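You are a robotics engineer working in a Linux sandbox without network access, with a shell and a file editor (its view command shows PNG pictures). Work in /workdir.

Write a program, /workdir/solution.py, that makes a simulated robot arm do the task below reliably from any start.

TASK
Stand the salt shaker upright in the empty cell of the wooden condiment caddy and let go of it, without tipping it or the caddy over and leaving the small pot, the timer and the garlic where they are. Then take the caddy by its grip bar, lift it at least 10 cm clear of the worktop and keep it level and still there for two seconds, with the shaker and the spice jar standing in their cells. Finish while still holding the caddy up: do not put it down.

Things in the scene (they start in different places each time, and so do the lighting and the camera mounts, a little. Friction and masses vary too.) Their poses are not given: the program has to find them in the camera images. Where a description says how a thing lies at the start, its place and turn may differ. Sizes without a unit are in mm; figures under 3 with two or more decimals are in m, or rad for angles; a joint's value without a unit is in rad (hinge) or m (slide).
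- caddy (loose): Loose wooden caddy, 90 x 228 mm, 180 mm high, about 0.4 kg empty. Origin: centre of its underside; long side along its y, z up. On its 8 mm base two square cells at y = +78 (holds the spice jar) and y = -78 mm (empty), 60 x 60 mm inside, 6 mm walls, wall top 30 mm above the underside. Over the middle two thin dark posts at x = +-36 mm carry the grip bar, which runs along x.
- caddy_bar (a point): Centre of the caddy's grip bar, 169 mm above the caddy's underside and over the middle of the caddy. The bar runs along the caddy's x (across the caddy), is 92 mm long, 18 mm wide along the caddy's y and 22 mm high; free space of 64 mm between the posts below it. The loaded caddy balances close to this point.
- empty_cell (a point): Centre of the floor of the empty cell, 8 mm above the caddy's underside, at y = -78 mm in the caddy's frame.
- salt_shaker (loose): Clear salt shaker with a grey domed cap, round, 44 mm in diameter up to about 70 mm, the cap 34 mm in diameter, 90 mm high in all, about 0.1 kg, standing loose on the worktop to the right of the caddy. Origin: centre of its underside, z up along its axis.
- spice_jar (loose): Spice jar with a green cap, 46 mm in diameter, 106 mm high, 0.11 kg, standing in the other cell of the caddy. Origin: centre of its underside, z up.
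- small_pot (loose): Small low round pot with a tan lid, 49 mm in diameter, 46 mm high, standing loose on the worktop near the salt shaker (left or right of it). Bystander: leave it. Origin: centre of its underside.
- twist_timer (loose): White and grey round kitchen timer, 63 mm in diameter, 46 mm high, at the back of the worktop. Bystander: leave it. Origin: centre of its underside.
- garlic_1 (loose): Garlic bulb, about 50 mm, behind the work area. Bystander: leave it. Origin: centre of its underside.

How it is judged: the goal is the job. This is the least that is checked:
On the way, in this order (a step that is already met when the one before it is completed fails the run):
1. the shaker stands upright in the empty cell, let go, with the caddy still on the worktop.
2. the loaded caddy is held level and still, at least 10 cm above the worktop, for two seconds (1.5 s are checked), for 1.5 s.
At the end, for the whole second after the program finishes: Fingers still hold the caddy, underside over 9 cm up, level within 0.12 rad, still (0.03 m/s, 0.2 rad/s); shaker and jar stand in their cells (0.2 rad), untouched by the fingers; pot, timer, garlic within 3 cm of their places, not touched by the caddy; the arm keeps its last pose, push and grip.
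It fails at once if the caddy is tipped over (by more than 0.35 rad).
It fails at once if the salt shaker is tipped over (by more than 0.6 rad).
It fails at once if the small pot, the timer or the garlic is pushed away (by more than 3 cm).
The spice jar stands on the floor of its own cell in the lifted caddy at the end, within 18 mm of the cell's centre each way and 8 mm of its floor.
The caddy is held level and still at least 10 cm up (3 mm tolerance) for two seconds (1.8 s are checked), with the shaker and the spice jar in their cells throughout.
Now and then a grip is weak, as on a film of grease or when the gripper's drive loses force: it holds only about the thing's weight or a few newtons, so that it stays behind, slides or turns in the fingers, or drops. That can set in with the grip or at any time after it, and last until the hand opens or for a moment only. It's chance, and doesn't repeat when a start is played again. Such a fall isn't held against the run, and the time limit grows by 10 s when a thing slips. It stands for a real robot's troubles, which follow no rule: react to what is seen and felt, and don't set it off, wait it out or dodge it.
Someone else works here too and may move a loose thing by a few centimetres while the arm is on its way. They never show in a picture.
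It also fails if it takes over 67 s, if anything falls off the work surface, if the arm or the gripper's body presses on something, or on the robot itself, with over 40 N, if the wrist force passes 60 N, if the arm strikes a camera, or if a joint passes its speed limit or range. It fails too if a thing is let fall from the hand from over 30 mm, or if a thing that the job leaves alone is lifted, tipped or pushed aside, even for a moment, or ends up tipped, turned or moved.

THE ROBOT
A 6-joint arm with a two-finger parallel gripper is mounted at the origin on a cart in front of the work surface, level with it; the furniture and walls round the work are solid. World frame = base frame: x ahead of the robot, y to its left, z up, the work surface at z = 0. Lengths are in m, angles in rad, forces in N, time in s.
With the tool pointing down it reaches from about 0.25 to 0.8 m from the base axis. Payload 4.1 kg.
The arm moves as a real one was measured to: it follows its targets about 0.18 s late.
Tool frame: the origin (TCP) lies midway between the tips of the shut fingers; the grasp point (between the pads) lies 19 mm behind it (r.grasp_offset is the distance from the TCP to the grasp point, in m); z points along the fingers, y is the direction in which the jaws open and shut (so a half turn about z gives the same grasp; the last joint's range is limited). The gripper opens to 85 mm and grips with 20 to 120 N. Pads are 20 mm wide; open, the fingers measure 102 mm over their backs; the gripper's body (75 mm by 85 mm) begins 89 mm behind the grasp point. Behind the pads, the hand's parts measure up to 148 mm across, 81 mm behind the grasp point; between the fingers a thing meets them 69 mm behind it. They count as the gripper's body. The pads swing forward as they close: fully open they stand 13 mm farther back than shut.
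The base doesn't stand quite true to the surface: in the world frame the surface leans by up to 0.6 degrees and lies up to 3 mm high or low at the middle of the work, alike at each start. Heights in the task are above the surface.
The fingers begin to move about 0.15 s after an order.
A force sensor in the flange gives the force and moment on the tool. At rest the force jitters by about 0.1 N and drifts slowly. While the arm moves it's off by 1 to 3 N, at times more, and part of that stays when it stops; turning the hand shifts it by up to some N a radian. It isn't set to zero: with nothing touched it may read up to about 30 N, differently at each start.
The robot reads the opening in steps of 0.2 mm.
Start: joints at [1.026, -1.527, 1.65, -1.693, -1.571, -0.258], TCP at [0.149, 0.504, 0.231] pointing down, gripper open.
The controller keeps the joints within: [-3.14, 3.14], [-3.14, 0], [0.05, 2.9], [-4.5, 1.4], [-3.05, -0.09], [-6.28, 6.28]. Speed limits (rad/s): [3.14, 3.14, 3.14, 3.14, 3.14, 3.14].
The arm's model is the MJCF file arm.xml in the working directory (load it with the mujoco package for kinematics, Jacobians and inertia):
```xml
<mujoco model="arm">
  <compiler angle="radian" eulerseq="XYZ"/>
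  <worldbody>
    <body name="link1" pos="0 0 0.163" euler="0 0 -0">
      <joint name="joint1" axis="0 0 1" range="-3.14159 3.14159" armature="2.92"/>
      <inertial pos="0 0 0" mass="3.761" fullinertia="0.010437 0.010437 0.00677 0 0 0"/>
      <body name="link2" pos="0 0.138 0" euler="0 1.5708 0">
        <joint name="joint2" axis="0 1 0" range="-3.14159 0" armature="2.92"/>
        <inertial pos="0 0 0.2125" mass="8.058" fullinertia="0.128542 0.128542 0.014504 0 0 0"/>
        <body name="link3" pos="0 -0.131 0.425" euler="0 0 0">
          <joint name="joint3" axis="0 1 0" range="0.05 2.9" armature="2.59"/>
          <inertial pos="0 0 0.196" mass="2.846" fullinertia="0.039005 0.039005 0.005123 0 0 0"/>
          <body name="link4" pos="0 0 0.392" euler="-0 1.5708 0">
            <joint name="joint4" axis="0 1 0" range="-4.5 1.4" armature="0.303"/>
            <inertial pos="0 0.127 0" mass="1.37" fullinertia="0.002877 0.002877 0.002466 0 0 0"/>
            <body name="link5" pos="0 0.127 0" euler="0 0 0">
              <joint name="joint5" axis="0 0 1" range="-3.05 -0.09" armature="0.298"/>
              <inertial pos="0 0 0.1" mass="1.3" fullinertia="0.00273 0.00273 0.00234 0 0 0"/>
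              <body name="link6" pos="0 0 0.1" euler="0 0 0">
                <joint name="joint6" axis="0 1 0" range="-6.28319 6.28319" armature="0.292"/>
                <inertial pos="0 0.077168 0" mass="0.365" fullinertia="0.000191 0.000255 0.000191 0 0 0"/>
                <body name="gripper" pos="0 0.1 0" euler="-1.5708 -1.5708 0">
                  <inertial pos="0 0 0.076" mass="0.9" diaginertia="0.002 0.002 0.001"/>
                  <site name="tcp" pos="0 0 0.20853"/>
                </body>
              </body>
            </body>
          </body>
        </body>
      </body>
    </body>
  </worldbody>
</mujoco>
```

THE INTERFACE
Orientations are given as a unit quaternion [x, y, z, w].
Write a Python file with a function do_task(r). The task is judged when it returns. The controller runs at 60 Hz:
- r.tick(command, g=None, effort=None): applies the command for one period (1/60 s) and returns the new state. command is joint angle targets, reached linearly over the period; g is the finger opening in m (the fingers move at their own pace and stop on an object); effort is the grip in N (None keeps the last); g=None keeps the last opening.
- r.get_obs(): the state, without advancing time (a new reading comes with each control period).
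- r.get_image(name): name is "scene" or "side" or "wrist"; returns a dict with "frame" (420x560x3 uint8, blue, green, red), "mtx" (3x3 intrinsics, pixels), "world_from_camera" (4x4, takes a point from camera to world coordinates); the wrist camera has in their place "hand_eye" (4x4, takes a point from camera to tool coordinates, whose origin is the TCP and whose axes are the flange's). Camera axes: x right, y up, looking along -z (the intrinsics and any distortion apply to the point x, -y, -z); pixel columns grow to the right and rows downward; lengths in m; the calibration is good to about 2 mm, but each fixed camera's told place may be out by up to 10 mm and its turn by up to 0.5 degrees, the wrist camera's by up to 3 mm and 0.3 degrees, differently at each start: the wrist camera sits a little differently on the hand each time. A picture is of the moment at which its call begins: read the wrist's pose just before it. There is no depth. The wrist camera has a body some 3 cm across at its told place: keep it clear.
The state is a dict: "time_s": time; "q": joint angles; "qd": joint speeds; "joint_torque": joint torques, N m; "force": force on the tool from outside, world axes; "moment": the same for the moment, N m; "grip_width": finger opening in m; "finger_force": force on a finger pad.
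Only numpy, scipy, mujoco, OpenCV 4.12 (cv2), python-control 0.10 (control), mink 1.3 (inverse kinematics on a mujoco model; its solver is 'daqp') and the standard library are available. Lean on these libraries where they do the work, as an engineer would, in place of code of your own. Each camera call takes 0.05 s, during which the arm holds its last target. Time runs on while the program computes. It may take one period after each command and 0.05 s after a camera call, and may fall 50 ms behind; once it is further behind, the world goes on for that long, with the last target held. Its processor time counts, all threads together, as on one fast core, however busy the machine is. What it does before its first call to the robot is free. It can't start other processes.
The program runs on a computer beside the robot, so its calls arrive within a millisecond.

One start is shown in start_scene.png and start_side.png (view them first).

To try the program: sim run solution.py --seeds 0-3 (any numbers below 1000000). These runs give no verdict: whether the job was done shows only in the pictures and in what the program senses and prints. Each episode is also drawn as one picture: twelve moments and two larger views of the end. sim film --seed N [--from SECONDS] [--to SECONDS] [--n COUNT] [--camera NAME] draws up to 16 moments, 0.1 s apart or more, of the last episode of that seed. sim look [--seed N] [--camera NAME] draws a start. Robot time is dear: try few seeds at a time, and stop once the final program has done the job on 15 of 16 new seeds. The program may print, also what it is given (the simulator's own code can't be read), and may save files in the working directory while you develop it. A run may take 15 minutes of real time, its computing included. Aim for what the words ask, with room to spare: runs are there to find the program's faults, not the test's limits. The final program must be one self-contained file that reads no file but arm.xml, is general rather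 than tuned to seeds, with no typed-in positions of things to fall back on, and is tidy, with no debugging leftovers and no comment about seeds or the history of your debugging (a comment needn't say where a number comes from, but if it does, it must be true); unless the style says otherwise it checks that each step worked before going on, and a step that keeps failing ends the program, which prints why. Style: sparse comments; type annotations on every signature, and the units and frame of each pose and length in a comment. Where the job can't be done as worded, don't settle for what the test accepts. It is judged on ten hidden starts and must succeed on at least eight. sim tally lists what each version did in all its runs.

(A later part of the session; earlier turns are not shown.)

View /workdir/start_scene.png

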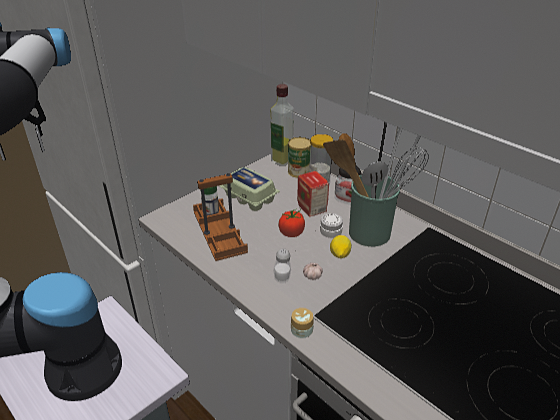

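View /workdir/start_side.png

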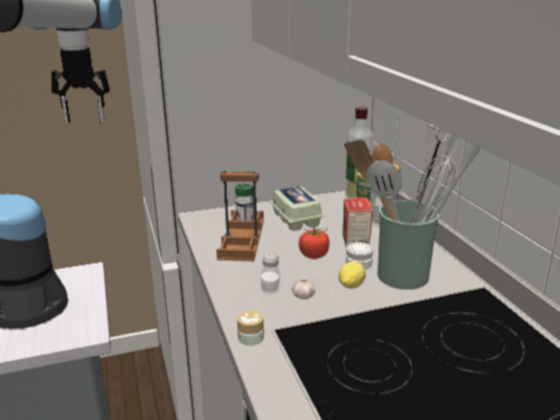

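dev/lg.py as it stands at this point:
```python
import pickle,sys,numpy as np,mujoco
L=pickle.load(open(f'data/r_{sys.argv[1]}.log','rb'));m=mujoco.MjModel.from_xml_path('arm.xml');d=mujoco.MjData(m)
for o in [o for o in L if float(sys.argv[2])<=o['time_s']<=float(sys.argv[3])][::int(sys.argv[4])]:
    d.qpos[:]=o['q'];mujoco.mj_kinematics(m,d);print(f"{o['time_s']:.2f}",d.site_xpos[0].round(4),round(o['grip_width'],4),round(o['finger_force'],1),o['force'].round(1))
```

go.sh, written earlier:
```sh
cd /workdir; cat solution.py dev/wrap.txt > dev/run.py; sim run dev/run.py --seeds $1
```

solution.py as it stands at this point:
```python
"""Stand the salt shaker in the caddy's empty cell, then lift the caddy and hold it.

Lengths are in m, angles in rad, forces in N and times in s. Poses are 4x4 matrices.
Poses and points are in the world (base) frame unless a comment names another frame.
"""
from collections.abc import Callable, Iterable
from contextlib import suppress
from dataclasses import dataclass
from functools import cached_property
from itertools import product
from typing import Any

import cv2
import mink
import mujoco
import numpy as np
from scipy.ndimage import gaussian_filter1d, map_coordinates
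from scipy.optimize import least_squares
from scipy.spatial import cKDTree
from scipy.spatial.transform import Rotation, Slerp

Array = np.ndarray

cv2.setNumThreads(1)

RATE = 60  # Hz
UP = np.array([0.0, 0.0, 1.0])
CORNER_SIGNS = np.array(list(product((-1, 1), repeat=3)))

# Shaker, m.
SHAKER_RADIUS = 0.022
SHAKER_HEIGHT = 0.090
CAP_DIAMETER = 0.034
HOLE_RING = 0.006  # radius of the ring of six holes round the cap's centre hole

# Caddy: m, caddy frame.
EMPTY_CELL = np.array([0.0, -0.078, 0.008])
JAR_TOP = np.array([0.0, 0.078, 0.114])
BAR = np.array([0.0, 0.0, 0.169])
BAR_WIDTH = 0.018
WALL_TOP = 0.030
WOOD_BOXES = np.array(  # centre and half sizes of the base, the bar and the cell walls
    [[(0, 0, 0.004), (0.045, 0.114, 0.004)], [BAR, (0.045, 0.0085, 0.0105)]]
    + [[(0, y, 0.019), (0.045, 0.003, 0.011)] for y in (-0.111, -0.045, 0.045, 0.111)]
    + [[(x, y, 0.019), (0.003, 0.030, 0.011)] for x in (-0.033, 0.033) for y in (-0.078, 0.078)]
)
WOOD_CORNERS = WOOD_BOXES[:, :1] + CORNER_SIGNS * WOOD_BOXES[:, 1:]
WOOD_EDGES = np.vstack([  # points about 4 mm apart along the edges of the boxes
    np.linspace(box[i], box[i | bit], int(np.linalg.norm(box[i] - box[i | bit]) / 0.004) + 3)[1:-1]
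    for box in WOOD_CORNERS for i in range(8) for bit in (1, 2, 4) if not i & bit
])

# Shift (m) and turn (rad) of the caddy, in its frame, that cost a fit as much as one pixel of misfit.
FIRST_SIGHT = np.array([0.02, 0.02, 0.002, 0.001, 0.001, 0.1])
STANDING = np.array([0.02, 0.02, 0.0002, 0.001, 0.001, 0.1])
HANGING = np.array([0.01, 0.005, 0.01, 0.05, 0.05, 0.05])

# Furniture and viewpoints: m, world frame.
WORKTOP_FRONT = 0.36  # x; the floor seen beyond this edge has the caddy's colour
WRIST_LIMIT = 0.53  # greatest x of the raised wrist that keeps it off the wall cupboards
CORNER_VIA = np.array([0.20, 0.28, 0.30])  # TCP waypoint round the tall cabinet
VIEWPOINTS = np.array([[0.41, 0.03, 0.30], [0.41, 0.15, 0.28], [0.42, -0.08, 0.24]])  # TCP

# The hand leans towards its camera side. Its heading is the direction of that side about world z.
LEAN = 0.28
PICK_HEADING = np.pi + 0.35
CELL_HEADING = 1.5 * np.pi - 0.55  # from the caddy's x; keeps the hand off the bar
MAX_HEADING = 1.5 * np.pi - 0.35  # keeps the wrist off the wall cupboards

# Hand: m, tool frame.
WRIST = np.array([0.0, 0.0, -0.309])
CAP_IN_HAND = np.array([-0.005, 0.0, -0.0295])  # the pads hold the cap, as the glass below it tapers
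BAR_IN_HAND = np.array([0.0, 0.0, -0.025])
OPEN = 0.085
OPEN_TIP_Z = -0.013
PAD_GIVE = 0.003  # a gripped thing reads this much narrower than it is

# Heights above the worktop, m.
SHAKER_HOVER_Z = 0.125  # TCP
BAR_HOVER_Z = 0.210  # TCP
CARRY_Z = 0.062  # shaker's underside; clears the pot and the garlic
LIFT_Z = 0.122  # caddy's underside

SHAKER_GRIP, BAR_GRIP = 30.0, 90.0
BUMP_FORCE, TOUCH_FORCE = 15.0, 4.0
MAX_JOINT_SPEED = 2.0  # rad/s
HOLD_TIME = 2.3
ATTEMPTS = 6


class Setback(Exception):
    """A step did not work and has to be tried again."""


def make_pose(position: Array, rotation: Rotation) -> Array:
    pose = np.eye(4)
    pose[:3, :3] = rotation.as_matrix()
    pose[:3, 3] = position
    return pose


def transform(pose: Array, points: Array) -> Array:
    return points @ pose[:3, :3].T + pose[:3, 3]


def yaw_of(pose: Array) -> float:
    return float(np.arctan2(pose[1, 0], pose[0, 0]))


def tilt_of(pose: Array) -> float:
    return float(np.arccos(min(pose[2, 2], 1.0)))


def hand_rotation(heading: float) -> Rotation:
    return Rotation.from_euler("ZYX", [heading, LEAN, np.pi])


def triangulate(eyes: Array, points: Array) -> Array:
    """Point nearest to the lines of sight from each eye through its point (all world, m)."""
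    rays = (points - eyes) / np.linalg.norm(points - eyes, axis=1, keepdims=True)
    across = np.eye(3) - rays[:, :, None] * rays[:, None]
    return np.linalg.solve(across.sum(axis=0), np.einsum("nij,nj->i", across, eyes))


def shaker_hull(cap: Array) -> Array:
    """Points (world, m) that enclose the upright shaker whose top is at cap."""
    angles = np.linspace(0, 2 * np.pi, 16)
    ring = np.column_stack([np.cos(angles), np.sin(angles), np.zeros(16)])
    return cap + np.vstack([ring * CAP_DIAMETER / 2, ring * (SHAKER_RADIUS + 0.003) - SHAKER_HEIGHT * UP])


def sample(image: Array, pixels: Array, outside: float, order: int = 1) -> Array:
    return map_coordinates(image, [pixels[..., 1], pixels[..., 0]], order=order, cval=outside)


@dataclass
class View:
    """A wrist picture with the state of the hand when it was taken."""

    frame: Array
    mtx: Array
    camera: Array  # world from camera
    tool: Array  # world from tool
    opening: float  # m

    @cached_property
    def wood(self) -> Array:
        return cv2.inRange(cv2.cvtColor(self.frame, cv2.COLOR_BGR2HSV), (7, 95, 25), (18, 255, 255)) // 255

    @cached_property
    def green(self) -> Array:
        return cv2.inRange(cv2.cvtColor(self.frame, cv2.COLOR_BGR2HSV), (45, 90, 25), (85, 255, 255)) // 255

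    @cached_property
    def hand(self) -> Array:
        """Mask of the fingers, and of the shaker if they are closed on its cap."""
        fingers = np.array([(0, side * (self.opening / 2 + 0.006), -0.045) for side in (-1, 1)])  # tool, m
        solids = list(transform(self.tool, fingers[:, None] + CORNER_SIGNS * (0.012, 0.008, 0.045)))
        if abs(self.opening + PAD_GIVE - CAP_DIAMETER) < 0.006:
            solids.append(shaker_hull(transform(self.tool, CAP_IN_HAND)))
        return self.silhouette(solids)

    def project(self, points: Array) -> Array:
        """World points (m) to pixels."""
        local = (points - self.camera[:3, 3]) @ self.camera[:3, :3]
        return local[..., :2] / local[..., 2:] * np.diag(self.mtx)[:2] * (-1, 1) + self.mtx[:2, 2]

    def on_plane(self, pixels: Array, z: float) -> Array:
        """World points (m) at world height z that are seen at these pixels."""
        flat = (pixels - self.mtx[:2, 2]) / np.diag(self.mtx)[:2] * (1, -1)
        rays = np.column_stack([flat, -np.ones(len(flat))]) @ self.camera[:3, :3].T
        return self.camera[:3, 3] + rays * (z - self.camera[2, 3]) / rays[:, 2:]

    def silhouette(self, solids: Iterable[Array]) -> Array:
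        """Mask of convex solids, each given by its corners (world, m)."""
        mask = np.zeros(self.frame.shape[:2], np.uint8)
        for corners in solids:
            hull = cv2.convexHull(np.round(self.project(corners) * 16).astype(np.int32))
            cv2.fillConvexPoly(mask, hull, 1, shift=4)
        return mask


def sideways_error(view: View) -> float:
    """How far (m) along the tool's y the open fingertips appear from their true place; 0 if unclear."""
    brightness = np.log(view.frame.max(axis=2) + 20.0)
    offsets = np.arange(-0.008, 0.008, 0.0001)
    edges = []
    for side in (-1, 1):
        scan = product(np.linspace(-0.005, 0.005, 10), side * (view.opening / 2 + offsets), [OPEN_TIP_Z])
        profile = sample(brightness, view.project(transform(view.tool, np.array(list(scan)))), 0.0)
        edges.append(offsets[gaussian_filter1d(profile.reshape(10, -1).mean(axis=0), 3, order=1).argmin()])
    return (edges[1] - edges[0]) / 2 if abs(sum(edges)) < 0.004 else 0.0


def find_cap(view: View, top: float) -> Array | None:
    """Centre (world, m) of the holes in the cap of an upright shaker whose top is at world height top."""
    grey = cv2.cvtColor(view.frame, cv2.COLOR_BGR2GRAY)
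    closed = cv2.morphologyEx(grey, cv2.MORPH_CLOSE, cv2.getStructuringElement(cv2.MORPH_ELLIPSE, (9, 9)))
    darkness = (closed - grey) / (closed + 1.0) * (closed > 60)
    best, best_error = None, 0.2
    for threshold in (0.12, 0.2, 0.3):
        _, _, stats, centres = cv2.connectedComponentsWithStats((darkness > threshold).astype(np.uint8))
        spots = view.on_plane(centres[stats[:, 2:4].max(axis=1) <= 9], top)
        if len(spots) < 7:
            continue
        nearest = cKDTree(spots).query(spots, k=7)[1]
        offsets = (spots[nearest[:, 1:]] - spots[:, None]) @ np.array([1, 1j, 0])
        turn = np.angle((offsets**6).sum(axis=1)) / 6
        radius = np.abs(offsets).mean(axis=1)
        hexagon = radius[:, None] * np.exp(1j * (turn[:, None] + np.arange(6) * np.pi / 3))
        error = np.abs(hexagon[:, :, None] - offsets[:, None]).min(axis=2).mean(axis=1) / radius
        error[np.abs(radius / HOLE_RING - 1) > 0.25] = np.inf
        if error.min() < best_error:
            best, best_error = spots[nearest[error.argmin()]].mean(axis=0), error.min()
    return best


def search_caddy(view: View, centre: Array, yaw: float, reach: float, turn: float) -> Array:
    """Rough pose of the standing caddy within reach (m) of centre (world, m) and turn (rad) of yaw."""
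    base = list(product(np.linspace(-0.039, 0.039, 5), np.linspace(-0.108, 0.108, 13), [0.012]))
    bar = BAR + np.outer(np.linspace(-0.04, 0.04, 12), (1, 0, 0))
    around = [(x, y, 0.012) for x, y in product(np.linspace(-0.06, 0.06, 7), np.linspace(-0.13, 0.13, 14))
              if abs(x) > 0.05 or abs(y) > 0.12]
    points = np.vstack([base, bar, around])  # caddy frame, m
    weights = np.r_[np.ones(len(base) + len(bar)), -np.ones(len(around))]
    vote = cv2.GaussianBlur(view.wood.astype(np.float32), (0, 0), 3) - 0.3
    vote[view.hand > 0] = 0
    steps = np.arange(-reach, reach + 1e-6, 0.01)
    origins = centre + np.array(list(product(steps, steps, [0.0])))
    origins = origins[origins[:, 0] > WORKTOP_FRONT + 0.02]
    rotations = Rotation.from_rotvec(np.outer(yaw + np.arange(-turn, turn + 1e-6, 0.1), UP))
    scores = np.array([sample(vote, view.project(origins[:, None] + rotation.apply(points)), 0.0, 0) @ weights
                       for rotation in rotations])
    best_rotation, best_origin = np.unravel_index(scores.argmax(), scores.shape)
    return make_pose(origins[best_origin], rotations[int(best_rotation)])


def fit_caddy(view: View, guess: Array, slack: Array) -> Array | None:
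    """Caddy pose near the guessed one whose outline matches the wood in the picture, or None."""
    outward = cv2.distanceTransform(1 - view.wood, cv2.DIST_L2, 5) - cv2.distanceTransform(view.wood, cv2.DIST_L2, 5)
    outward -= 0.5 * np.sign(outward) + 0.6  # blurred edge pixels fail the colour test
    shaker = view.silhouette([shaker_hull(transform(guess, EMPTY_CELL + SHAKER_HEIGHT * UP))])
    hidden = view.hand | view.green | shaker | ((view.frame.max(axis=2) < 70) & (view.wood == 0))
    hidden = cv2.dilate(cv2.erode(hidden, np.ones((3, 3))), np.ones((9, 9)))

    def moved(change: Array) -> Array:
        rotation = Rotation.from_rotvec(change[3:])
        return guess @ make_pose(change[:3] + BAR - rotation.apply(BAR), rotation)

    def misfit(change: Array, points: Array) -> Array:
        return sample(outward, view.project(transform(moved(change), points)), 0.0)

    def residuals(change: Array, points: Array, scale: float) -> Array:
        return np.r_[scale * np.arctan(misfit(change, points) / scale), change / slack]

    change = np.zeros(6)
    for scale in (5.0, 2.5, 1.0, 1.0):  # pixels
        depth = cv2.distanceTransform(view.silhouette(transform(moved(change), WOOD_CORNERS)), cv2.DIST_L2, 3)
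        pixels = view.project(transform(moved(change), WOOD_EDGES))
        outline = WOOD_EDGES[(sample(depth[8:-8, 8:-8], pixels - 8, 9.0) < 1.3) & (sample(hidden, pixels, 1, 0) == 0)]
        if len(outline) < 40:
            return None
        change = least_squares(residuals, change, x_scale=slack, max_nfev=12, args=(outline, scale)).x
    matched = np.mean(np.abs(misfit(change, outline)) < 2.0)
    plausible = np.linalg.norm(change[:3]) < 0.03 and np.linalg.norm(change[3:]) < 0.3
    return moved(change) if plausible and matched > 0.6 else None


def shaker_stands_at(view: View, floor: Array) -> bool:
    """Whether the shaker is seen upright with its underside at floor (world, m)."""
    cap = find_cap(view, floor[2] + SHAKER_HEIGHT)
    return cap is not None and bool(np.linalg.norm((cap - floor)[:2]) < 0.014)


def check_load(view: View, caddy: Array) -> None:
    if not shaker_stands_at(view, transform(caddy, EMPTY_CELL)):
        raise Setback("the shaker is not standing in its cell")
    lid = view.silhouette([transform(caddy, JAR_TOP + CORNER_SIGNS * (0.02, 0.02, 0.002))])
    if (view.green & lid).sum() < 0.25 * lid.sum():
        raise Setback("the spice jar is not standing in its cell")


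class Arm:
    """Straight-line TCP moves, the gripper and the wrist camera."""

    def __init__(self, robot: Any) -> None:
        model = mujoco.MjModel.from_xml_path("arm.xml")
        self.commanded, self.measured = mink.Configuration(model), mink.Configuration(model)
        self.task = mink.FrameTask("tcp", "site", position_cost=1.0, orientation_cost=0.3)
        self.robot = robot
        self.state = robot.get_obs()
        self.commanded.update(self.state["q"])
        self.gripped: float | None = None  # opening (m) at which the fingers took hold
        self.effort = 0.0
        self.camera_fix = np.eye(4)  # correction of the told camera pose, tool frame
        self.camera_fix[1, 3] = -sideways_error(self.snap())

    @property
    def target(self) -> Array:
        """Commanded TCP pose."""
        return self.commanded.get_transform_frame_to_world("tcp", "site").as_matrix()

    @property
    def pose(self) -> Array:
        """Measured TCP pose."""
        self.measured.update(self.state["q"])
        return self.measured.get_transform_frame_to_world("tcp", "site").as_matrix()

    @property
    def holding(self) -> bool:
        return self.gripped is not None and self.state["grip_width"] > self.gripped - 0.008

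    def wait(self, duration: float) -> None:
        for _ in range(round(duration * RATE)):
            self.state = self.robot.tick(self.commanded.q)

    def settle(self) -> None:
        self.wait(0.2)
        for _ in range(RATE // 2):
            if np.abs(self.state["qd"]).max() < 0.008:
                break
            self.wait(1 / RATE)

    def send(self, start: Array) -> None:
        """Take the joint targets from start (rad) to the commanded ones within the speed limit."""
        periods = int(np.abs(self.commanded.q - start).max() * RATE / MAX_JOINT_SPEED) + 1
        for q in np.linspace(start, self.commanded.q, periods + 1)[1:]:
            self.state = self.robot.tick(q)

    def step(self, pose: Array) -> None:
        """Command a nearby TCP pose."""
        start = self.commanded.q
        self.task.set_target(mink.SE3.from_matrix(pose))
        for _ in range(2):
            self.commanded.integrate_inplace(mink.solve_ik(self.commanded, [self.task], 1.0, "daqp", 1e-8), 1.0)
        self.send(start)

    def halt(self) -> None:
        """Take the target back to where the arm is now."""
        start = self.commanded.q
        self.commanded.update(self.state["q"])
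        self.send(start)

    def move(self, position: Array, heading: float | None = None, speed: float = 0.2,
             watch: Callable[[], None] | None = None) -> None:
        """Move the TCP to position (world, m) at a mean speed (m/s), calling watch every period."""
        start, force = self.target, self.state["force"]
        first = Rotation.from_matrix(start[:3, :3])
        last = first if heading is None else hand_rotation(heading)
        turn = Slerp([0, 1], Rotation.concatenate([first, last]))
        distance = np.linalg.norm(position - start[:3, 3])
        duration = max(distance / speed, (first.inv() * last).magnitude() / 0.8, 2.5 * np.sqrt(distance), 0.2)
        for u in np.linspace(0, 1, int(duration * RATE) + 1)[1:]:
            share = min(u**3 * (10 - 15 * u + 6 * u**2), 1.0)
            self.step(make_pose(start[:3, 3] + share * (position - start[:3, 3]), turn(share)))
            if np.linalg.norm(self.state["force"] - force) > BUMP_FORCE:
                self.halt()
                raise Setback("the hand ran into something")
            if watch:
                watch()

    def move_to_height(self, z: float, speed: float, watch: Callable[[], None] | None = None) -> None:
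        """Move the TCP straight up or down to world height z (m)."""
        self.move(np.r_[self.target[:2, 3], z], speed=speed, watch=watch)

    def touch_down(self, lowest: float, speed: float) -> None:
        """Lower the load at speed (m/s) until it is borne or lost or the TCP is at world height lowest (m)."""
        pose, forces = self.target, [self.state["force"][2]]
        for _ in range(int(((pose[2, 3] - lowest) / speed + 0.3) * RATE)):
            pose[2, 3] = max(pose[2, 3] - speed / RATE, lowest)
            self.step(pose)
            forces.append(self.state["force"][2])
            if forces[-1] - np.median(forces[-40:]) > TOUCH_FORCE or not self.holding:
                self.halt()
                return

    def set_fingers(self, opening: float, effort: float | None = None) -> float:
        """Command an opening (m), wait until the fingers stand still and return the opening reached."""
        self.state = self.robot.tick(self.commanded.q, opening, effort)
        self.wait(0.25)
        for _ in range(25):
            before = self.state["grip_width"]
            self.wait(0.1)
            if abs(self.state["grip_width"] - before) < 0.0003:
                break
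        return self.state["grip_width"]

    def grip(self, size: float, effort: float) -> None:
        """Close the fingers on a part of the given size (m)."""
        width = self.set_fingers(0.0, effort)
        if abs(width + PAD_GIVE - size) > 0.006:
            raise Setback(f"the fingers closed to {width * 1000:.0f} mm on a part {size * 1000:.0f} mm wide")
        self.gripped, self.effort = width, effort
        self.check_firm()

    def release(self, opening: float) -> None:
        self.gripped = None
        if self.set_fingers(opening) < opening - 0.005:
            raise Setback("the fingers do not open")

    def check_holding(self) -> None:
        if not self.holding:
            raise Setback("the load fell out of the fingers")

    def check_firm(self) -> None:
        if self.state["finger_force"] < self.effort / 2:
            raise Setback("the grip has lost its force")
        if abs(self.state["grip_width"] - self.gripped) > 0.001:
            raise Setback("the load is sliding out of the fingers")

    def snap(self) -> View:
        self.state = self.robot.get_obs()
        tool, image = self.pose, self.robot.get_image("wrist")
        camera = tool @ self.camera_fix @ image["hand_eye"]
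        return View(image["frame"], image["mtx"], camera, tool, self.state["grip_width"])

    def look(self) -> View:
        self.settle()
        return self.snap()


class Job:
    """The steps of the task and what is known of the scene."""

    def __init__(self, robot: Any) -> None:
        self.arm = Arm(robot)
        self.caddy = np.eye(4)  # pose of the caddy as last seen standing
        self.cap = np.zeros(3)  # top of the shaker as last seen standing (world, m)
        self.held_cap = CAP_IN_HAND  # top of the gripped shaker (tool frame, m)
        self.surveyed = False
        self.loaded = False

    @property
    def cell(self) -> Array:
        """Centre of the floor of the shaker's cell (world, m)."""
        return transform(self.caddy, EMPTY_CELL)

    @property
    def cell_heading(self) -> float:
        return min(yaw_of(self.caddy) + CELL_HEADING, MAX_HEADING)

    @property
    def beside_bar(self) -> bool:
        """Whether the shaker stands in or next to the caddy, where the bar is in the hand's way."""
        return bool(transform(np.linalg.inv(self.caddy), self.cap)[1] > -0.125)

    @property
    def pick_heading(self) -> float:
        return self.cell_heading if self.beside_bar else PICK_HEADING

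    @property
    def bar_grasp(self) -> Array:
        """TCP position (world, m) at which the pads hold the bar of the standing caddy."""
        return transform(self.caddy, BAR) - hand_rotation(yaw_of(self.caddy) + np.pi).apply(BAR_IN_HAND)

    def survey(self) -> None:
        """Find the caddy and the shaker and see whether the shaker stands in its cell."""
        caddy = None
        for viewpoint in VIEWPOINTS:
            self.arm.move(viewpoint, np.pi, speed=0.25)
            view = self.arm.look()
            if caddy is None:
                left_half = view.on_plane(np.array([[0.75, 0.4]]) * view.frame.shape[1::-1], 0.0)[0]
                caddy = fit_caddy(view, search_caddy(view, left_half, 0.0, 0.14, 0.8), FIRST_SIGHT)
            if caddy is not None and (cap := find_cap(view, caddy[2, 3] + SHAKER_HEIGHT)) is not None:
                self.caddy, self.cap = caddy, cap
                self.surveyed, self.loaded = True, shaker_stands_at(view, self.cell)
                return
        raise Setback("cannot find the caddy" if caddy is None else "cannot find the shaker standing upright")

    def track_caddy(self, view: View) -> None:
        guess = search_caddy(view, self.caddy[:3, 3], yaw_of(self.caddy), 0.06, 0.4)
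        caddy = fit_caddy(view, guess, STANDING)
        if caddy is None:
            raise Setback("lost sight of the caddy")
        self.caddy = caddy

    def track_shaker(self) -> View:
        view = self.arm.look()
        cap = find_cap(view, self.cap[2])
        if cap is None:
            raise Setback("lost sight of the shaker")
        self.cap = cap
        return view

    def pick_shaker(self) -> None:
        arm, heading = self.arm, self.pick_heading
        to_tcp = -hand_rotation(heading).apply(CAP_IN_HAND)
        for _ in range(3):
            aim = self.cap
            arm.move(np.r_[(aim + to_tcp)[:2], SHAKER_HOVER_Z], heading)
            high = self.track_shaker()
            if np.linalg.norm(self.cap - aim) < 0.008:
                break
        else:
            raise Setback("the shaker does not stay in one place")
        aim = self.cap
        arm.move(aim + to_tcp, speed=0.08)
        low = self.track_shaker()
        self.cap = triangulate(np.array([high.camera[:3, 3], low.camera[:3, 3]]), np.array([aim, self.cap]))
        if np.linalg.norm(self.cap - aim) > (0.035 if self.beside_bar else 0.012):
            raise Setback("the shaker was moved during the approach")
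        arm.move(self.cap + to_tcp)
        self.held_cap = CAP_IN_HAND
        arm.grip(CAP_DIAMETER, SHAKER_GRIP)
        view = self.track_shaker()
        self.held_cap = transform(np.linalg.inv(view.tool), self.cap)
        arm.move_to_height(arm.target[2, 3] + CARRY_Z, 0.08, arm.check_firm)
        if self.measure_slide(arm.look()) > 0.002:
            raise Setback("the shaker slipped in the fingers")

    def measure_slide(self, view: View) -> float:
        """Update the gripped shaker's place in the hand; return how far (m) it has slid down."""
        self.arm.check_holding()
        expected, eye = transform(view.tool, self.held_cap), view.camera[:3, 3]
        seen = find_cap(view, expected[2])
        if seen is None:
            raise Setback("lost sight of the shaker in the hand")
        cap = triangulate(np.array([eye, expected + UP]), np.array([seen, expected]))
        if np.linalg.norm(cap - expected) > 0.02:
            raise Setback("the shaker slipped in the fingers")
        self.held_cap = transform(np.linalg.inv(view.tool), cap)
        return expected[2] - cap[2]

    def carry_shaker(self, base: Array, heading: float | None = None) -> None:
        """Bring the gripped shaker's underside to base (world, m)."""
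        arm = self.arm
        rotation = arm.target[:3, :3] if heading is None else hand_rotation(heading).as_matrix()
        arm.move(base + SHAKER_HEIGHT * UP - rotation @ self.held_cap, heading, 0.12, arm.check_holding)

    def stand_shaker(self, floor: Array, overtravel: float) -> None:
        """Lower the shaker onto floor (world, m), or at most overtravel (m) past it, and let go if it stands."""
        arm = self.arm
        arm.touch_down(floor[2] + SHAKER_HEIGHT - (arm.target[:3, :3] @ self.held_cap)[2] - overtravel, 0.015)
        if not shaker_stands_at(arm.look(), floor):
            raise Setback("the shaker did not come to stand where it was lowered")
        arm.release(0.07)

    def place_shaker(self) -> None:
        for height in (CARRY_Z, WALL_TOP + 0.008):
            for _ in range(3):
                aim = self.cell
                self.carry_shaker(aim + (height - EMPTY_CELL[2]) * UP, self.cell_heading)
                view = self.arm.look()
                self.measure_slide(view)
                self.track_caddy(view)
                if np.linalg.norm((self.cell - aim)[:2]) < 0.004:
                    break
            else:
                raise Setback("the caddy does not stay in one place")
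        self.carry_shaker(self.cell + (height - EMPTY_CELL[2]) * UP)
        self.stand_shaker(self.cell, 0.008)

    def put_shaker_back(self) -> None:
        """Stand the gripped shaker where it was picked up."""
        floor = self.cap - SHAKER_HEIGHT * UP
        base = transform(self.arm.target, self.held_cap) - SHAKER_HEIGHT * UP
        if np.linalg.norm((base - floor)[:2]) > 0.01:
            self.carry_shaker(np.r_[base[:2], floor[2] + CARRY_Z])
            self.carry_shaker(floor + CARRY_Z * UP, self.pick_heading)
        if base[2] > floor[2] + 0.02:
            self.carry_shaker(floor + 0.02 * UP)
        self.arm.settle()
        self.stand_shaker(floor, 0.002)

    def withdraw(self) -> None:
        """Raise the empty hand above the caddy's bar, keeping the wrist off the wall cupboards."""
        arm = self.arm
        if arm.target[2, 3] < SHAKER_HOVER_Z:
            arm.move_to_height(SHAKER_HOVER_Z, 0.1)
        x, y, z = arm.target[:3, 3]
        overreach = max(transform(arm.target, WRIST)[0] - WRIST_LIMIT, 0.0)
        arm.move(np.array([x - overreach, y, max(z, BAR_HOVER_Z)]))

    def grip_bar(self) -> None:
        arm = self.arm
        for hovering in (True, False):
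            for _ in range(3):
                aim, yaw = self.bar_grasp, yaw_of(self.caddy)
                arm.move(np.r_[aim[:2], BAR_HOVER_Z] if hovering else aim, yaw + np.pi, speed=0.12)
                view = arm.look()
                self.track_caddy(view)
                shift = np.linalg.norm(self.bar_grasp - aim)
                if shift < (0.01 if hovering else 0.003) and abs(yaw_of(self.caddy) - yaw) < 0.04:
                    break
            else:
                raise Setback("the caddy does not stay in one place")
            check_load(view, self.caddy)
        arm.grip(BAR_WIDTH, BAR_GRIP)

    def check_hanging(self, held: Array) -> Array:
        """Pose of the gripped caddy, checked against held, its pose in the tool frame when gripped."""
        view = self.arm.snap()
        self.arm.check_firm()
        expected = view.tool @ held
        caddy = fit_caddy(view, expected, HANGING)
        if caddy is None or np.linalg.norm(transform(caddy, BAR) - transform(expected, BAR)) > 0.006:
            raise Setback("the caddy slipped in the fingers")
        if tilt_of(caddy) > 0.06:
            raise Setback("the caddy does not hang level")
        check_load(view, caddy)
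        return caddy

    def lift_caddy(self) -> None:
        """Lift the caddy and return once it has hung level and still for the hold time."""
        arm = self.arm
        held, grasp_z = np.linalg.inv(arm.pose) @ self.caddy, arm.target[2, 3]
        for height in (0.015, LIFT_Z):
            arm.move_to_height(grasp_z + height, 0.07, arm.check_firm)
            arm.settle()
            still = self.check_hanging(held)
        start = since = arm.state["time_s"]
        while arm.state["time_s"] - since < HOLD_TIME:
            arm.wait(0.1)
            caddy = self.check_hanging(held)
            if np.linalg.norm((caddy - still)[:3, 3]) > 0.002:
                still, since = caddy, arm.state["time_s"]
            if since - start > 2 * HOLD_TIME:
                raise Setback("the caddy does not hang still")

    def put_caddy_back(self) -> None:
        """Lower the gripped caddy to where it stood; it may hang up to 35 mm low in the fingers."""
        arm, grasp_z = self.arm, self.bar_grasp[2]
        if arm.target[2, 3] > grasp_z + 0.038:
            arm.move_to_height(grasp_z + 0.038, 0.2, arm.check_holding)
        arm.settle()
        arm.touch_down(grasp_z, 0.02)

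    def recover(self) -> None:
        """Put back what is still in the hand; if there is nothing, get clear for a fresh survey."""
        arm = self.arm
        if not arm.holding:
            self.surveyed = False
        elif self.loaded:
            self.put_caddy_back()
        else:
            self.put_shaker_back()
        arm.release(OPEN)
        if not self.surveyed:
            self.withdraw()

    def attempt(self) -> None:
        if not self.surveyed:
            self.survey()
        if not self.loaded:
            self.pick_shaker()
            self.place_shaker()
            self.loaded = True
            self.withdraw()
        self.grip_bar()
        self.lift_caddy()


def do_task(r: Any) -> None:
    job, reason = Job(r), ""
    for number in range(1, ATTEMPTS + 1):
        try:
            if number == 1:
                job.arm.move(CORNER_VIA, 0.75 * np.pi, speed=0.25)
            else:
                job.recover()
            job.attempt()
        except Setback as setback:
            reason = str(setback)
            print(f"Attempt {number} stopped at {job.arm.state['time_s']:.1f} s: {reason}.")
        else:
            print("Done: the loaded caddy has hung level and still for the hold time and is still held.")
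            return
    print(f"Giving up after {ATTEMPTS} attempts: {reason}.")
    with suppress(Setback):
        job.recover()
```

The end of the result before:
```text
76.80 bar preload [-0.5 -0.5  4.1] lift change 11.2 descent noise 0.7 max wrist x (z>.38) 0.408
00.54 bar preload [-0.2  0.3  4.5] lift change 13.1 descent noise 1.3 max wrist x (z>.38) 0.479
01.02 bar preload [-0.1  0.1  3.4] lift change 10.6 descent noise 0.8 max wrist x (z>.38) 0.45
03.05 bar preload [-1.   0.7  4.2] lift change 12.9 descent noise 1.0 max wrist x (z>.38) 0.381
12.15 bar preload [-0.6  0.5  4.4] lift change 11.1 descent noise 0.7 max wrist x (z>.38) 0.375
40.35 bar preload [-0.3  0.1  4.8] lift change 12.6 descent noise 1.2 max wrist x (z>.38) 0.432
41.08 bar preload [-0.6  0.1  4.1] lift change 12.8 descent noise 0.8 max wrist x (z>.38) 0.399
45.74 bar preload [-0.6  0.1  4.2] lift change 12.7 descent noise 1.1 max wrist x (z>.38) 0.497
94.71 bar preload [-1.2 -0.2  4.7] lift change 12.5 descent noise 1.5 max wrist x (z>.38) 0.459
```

```bash
cd /workdir; sed -i 's/BUMP_FORCE, TOUCH_FORCE = 15.0/BUMP_FORCE, TOUCH_FORCE = 20.0/' solution.py; sh dev/go.sh 20-27 > out.txt; grep -v -E "^    (slide|caddy|side)|printed|drawn" out.txt
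```

```text
seed 20: ran (26.97 s)
  peaks (forces smoothed over 0.04 s; joint_speed as a share of its limit): {'wrist_N': 14.88, 'joint_speed': 0.52}; upsets: ['salt_shaker was moved 26 mm at 4.5 s']
    stands 15.25 [-0.     -0.0003]
    stands 18.9667 [-0.0006  0.0006]
    Done: the loaded caddy has hung level and still for the hold time and is still held.
    log data/r_1799214825.30 25.6167
seed 21: ran (34.88 s, 0.12 s of it while the program computed)
  peaks (forces smoothed over 0.04 s; joint_speed as a share of its limit): {'wrist_N': 15.11, 'joint_speed': 0.52}
    stands 14.175 [0.0001 0.    ]
    stands 17.9417 [-0.0004  0.0018]
    Attempt 1 stopped at 22.2 s: the load is sliding out of the fingers.
    Done: the loaded caddy has hung level and still for the hold time and is still held.
    log data/r_1799214839.69 33.475
seed 22: ran (25.99 s, 0.12 s of it while the program computed)
  peaks (forces smoothed over 0.04 s; joint_speed as a share of its limit): {'wrist_N': 15.33, 'joint_speed': 0.6}
    stands 14.2833 [0.0005 0.0006]
    stands 17.9167 [-0.0015  0.0018]
    Done: the loaded caddy has hung level and still for the hold time and is still held.
    log data/r_1799214830.68 24.5833
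seed 23: ran (26.62 s, 0.14 s of it while the program computed)
  peaks (forces smoothed over 0.04 s; joint_speed as a share of its limit): {'wrist_N': 13.3, 'joint_speed': 0.6}; upsets: ['salt_shaker was moved 27 mm at 4.4 s']
    stands 14.9417 [-0.0003 -0.0002]
    stands 18.575 [-0.0004  0.0014]
    Done: the loaded caddy has hung level and still for the hold time and is still held.
    log data/r_1799214825.03 25.225
seed 24: ran (27.13 s, 0.07 s of it while the program computed)
  peaks (forces smoothed over 0.04 s; joint_speed as a share of its limit): {'wrist_N': 7.19, 'joint_speed': 0.52}; upsets: ['salt_shaker was moved 35 mm at 4.5 s']
    stands 15.35 [0.0016 0.0035]
    stands 19.1 [0.0045 0.0035]
    Done: the loaded caddy has hung level and still for the hold time and is still held.
    log data/r_1799214895.38 25.7833
seed 25: ran (25.85 s, 0.1 s of it while the program computed)
  peaks (forces smoothed over 0.04 s; joint_speed as a share of its limit): {'wrist_N': 15.88, 'joint_speed': 0.52}
    stands 13.8833 [0.0007 0.0008]
    stands 17.7 [-0.0003  0.0016]
    Done: the loaded caddy has hung level and still for the hold time and is still held.
    log data/r_1799214872.46 24.45
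seed 26: ran (35.14 s, 0.07 s of it while the program computed)
  peaks (forces smoothed over 0.04 s; joint_speed as a share of its limit): {'wrist_N': 18.84, 'joint_speed': 0.52}
    stands 14.225 [ 0.0001 -0.0003]
    stands 18.0417 [0.     0.0012]
    Attempt 1 stopped at 20.0 s: the load is sliding out of the fingers.
    Attempt 2 stopped at 24.7 s: the load is sliding out of the fingers.
    Done: the loaded caddy has hung level and still for the hold time and is still held.
    log data/r_1799214893.03 33.7917
seed 27: ran (26.31 s, 0.07 s of it while the program computed)
  peaks (forces smoothed over 0.04 s; joint_speed as a share of its limit): {'wrist_N': 15.48, 'joint_speed': 0.52}; upsets: ['salt_shaker was moved 32 mm at 4.4 s']
    stands 14.4417 [0.0003 0.0002]
    stands 18.275 [-0.0014  0.001 ]
    Done: the loaded caddy has hung level and still for the hold time and is still held.
    log data/r_1799214885.75 24.9583
8 run
```

```bash
cd /workdir; python dev/lg.py 1799214839.69 20.5 25 8; echo; python dev/lg.py 1799214893.03 19.4 21.2 6; echo; python dev/lg.py 1799214893.03 24 25.5 6; echo;  python dev/lg.py 1799214895.38 11.5 16 12; grep -A12 "seed 24: ran" out.txt; sim film --seed 21 --from 21.4 --to 23.6 --n 12 --camera side
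```

View /workdir/pics/part_2_21.png

```text
20.51 [0.4861 0.1049 0.1555] 0.0144 89.1 [-11.7   9.9  -8.2]
20.64 [0.486  0.1049 0.1557] 0.0144 89.1 [-11.7   9.9  -8.5]
20.77 [0.486  0.1049 0.1574] 0.0144 89.1 [-11.8  10.2  -8.7]
20.91 [0.486  0.1049 0.1623] 0.0144 89.1 [-11.7  10.4  -7.6]
21.04 [0.4861 0.1049 0.1715] 0.0144 89.1 [-11.3  11.2  -8.4]
21.18 [0.4862 0.1049 0.1847] 0.0144 89.1 [-11.    9.9  -8.7]
21.31 [0.4863 0.1049 0.2007] 0.0144 89.1 [-11.9  10.1  -7.8]
21.44 [0.4864 0.1049 0.2176] 0.0144 89.1 [-12.2  11.3  -7.7]
21.57 [0.4864 0.1049 0.2336] 0.0144 89.1 [-11.7   8.8  -7.1]
21.71 [0.4864 0.1049 0.2466] 0.0144 89.1 [-12.3  10.7  -6.9]
21.84 [0.4863 0.1049 0.2557] 0.0144 89.1 [-11.2  10.4  -7.5]
21.98 [0.4863 0.1049 0.2604] 0.0144 89.1 [-11.6  10.5  -8.1]
22.11 [0.4863 0.1049 0.2622] 0.013 96.1 [-13.1  10.  -17.1]
22.29 [0.4862 0.1049 0.2625] 0.013 95.7 [-11.4  10.8  -8.3]
22.43 [0.4862 0.1049 0.2619] 0.013 95.6 [-11.1  10.6  -7.9]
22.56 [0.4864 0.1049 0.2545] 0.013 95.6 [-11.7  10.4  -5.3]
22.69 [0.4866 0.1049 0.2353] 0.013 95.6 [-10.3  10.2  -7.4]
22.82 [0.4866 0.1049 0.2099] 0.013 95.5 [-11.2   9.7  -8.1]
22.96 [0.4862 0.1049 0.19  ] 0.013 95.5 [-11.6  10.   -9.1]
23.09 [0.486  0.1049 0.1815] 0.013 95.5 [-11.6  10.3  -7.4]
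23.23 [0.4861 0.1049 0.1792] 0.013 95.6 [-12.1  10.7  -7.1]
23.36 [0.4861 0.1049 0.1786] 0.013 95.6 [-11.5  10.5  -7.1]
23.49 [0.4861 0.1049 0.1777] 0.013 95.6 [-11.7  10.1  -6.9]
23.62 [0.4861 0.1049 0.1755] 0.013 95.6 [-11.5  11.   -7.2]
23.76 [0.4861 0.1049 0.173 ] 0.013 95.6 [-11.7  10.3  -7.1]
23.89 [0.4861 0.1049 0.1703] 0.013 95.6 [-12.   10.6  -7.4]
24.02 [0.4861 0.1049 0.1677] 0.013 95.6 [-12.3  10.7  -7.1]
24.16 [0.4861 0.1049 0.165 ] 0.013 95.6 [-11.8  10.9  -6.9]
24.29 [0.4861 0.1049 0.1623] 0.013 95.6 [-11.1  10.5  -7.7]
24.43 [0.4861 0.1049 0.1597] 0.013 95.6 [-12.   10.8  -7.7]
24.56 [0.4861 0.1049 0.157 ] 0.013 95.6 [-11.8  10.6  -7.1]
24.69 [0.4861 0.1049 0.1543] 0.013 95.6 [-11.7  10.3  -6.9]
24.82 [0.4861 0.1049 0.1517] 0.013 95.6 [-11.8  10.8  -7.8]
24.96 [0.4864 0.1048 0.1494] 0.013 97.7 [-16.1   8.9  10. ]

19.41 [0.46   0.0392 0.142 ] 0.0592 0.0 [ 9.6 -4.2 -9.1]
19.51 [0.46   0.0392 0.142 ] 0.0441 0.0 [ 9.4 -4.3 -9. ]
19.61 [0.46   0.0392 0.142 ] 0.029 0.0 [ 9.4 -4.2 -9. ]
19.71 [0.4603 0.0392 0.1422] 0.0151 69.7 [ 7.6 -4.3 -1.3]
19.81 [0.4604 0.0392 0.1424] 0.0142 90.0 [ 9.1 -4.  -4.7]
19.91 [0.4604 0.0392 0.1424] 0.0142 90.2 [ 9.5 -4.  -4.9]
20.01 [0.4599 0.0392 0.1427] 0.0172 18.8 [  9.8  -4.7 -10.9]
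20.11 [0.46   0.0392 0.1447] 0.0174 15.8 [10.  -4.6 -9.9]
20.21 [0.46   0.0392 0.1458] 0.0174 15.3 [10.1 -4.5 -9.7]
20.31 [0.46   0.0392 0.1462] 0.0174 15.2 [  9.9  -4.5 -10.5]
20.41 [0.46   0.0392 0.1462] 0.0174 15.4 [ 9.  -3.9 -8.4]
20.51 [0.4602 0.0392 0.1455] 0.0174 15.8 [ 9.7 -4.  -7.7]
20.61 [0.4602 0.0392 0.1439] 0.0174 16.5 [ 9.7 -4.  -8.7]
20.71 [0.4601 0.0392 0.1427] 0.0174 17.0 [ 9.6 -4.7 -8. ]
20.81 [0.4601 0.0392 0.1423] 0.0174 17.3 [ 9.9 -4.6 -7.7]
20.91 [0.4601 0.0392 0.1421] 0.0174 17.4 [ 9.7 -4.6 -7.7]
21.01 [0.4601 0.0392 0.142 ] 0.0209 0.0 [ 9.8 -4.7 -9.3]
21.11 [0.46   0.0392 0.1419] 0.0357 0.0 [ 9.7 -4.6 -9.2]

24.01 [0.4599 0.039  0.1419] 0.074 0.0 [10.  -4.4 -9.1]
24.11 [0.4599 0.039  0.1419] 0.0592 0.0 [10.1 -4.3 -9. ]
24.21 [0.4599 0.039  0.1419] 0.0441 0.0 [10.3 -4.5 -9.1]
24.31 [0.4599 0.039  0.1419] 0.029 0.0 [10.  -4.4 -8.8]
24.41 [0.4601 0.039  0.1421] 0.0151 69.9 [ 8.3 -4.2 -0.6]
24.51 [0.4602 0.039  0.1423] 0.0142 90.0 [10.  -3.9 -3.9]
24.61 [0.4602 0.039  0.1423] 0.0142 90.1 [ 9.9 -4.1 -4.4]
24.71 [0.4598 0.0391 0.1425] 0.016 44.6 [ 10.3  -4.9 -12.3]
24.81 [0.4598 0.0391 0.1451] 0.0162 39.2 [  9.2  -4.9 -11.6]
24.91 [0.4598 0.0391 0.1467] 0.0162 37.5 [  9.6  -5.4 -11.3]
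25.01 [0.4598 0.0391 0.1473] 0.0162 36.9 [ 10.3  -5.1 -11.4]
25.11 [0.4598 0.0391 0.1475] 0.0162 36.7 [ 10.1  -4.7 -11.6]
25.21 [0.46   0.039  0.1474] 0.0162 37.5 [ 7.7 -4.2 -5.6]
25.31 [0.46   0.039  0.1473] 0.0162 37.2 [10.6 -4.6 -9. ]
25.41 [0.4598 0.039  0.1473] 0.0246 0.0 [ 9.2 -4.9 -9.1]

11.50 [0.4554 0.0677 0.1171] 0.0311 26.4 [-0.5 -5.   7.2]
11.70 [0.4599 0.0895 0.1172] 0.0311 26.4 [ 1.  -5.3  6.6]
11.90 [0.4619 0.0991 0.1173] 0.0311 26.4 [ 0.9 -5.7  6.9]
12.10 [0.4623 0.1011 0.1172] 0.0311 26.4 [ 0.6 -5.7  6.3]
12.35 [0.4626 0.1014 0.1157] 0.0311 26.4 [ 0.  -5.   7.4]
12.55 [0.463  0.1014 0.1017] 0.0311 26.4 [ 1.1 -5.8  4.4]
12.75 [0.4631 0.1014 0.0944] 0.0311 26.4 [ 0.4 -6.   6. ]
13.00 [0.4632 0.1014 0.0934] 0.0311 26.4 [ 0.4 -5.8  6.2]
13.20 [0.4633 0.1014 0.0934] 0.0311 26.4 [ 0.5 -5.7  6.3]
13.40 [0.4634 0.1016 0.0922] 0.0311 26.4 [ 0.4 -6.   6.7]
13.60 [0.4634 0.1016 0.0895] 0.0311 26.4 [-0.6 -5.   6.4]
13.80 [0.4634 0.1016 0.0865] 0.0311 26.4 [ 0.6 -5.8  7.5]
14.00 [0.4634 0.1016 0.0835] 0.0311 26.4 [ 0.1 -5.1  7.3]
14.20 [0.4634 0.1016 0.0805] 0.0311 26.4 [ 0.6 -5.1  7. ]
14.40 [0.4634 0.1016 0.0775] 0.0311 26.4 [ 1.1 -4.1  7. ]
14.60 [0.4634 0.1016 0.0745] 0.0311 26.4 [ 0.8 -5.4  6.5]
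14.80 [0.4634 0.1016 0.0715] 0.0311 26.4 [ 0.4 -4.9  6.2]
15.00 [0.4634 0.1016 0.0685] 0.0311 26.4 [ 0.6 -4.9  6.6]
15.20 [0.4636 0.1016 0.0664] 0.0311 27.0 [ 1.7 -5.3  9.8]
15.45 [0.4634 0.1016 0.0669] 0.0311 26.8 [ 0.8 -4.9  6.5]
15.65 [0.4635 0.1016 0.0671] 0.0445 0.0 [ 1.1 -4.9  7.8]
15.85 [0.4635 0.1016 0.0671] 0.0698 0.0 [ 0.8 -5.   7.9]
seed 24: ran (27.13 s, 0.07 s of it while the program computed)
  peaks (forces smoothed over 0.04 s; joint_speed as a share of its limit): {'wrist_N': 7.19, 'joint_speed': 0.52}; upsets: ['salt_shaker was moved 35 mm at 4.5 s']
  printed:
    side -0.0002
    slide 9.8167 0.0015 [-0.0049  0.     -0.0276]
    slide 12.1 0.0 [-0.0048  0.0001 -0.0276]
    caddy 12.1 [ 0.4526  0.1761 -0.0067] 0.12
    slide 12.9167 0.0 [-0.0048  0.0001 -0.0276]
    caddy 12.9167 [ 0.4528  0.1764 -0.0066] 0.12
    stands 15.35 [0.0016 0.0035]
    caddy 19.1 [ 0.4524  0.1759 -0.0065] 0.117
    stands 19.1 [0.0045 0.0035]
    caddy 20.2 [ 0.4526  0.1761 -0.0064] 0.119
picture: /workdir/pics/part_2_21.png
```

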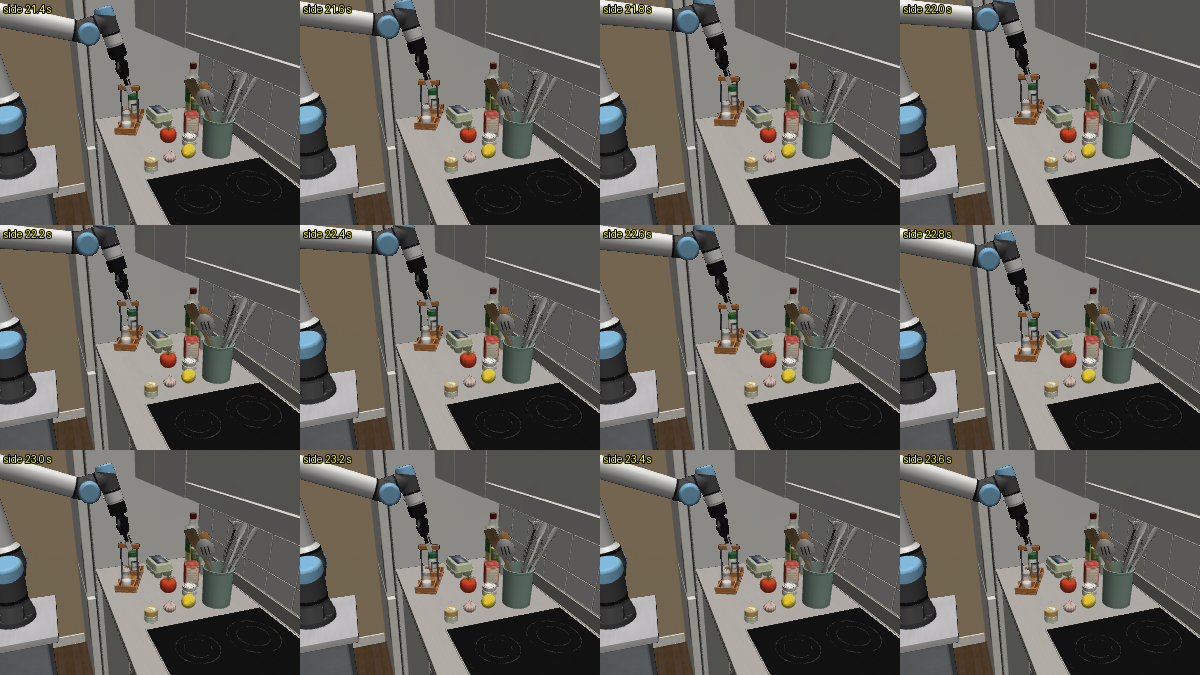

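```bash
cd /workdir; python dev/lg.py 1799214895.38 7.6 9.8 6; python - <<'E'
import pickle,numpy as np,cv2
from solution import *
np.set_printoptions(precision=4,suppress=True,linewidth=150)
import glob
for f in sorted(glob.glob('data/r_17992148*.pkl')):
    V=pickle.load(open(f,'rb'));W=[View(v['frame'],v['K'],v['T'],v['tool'],v['opening']) for v in V]
    k=[i for i,w in enumerate(W) if w.opening<.04][0]
    c=[find_cap(W[i],.085) for i in (k-2,k-1,k)]
    p=triangulate(np.array([W[k-2].camera[:3,3],W[k-1].camera[:3,3]]),np.array(c[:2]))
    cad=fit_caddy(W[1],search_caddy(W[1],np.array([.48,.16,0]),0,.14,.8),FIRST_SIGHT)
    print(f[-9:-4],p,'after grip',find_cap(W[k],p[2])-p,'caddy z',cad[2,3].round(4),W[k].opening)
    if '95.38' in f: cv2.imwrite('m.png',np.vstack([np.hstack([W[i].frame for i in (k-1,k,k+1)]),np.hstack([W[i].frame for i in (k+3,k+4,k+6)])]))
E
```

View /workdir/m.png

```text
7.60 [ 0.4107 -0.1368  0.0536] 0.0854 0.0 [-0.9 -6.4  7.6]
7.70 [ 0.4107 -0.1368  0.0535] 0.0854 0.0 [-0.8 -6.5  7.8]
7.80 [ 0.4106 -0.1368  0.0537] 0.0854 0.0 [-1.  -6.   7.4]
7.90 [ 0.4105 -0.1369  0.0539] 0.0854 0.0 [-0.9 -6.2  7.4]
8.00 [ 0.4104 -0.1369  0.054 ] 0.077 0.0 [-0.4 -6.5  7.1]
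8.10 [ 0.4104 -0.1369  0.054 ] 0.0619 0.0 [-0.8 -6.4  7.2]
8.20 [ 0.4104 -0.1369  0.0541] 0.0471 0.0 [-0.5 -6.   7.1]
8.30 [ 0.4105 -0.1369  0.0541] 0.0322 19.9 [-1.9 -6.3 19.6]
8.40 [ 0.4107 -0.137   0.0544] 0.0313 31.1 [-1.4 -5.5 13.2]
8.50 [ 0.4106 -0.137   0.0543] 0.0313 30.8 [-1.2 -6.  11.8]
8.60 [ 0.4106 -0.137   0.0543] 0.0313 30.8 [-1.3 -5.8 12. ]
8.75 [ 0.4106 -0.137   0.0543] 0.0313 30.8 [-1.2 -5.8 12.2]
8.85 [ 0.4105 -0.1369  0.0544] 0.0313 30.5 [-0.9 -6.   9.7]
8.95 [ 0.4103 -0.1368  0.056 ] 0.0316 22.5 [-1.4 -5.5  6.9]
9.05 [ 0.4102 -0.1367  0.0614] 0.0316 20.8 [-1.3 -5.9  5.1]
9.15 [ 0.4103 -0.1368  0.0714] 0.0316 20.7 [-1.1 -5.5  5.2]
9.25 [ 0.4105 -0.137   0.0844] 0.0311 26.4 [-0.4 -6.2  5. ]
9.35 [ 0.4106 -0.1371  0.0973] 0.0311 26.4 [-1.1 -6.   7.2]
9.45 [ 0.4106 -0.1371  0.1072] 0.0311 26.4 [-1.  -6.3  7. ]
9.55 [ 0.4105 -0.137   0.1126] 0.0311 26.4 [-0.4 -6.3  7. ]
9.65 [ 0.4104 -0.1369  0.1148] 0.0311 26.4 [-0.5 -6.8  6.1]
9.75 [ 0.4103 -0.1369  0.1156] 0.0311 26.4 [-1.1 -6.2  6. ]
25.03 [ 0.4991 -0.0093  0.0878] after grip [ 0.0007 -0.0006 -0.    ] caddy z -0.0013 0.031088
25.30 [ 0.4567 -0.1339  0.0856] after grip [ 0.0008 -0.0006  0.    ] caddy z -0.0033 0.03132
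30.68 [ 0.4    -0.1579  0.0848] after grip [ 0.0004 -0.0005  0.    ] caddy z -0.0052 0.030856
39.69 [ 0.4171 -0.1206  0.0857] after grip [ 0.0003  0.     -0.    ] caddy z -0.0036 0.031088
72.46 [ 0.4916 -0.1046  0.0866] after grip [0.0002 0.0004 0.    ] caddy z -0.0045 0.031088
85.75 [ 0.4044 -0.0693  0.0842] after grip [ 0.001  -0.0007  0.    ] caddy z -0.0056 0.031552
93.03 [ 0.4502 -0.185   0.0864] after grip [ 0.0006 -0.0006 -0.    ] caddy z -0.0028 0.03132
95.38 [ 0.4072 -0.138   0.0838] after grip [ 0.0006 -0.0001  0.    ] caddy z -0.0068 0.03132
```

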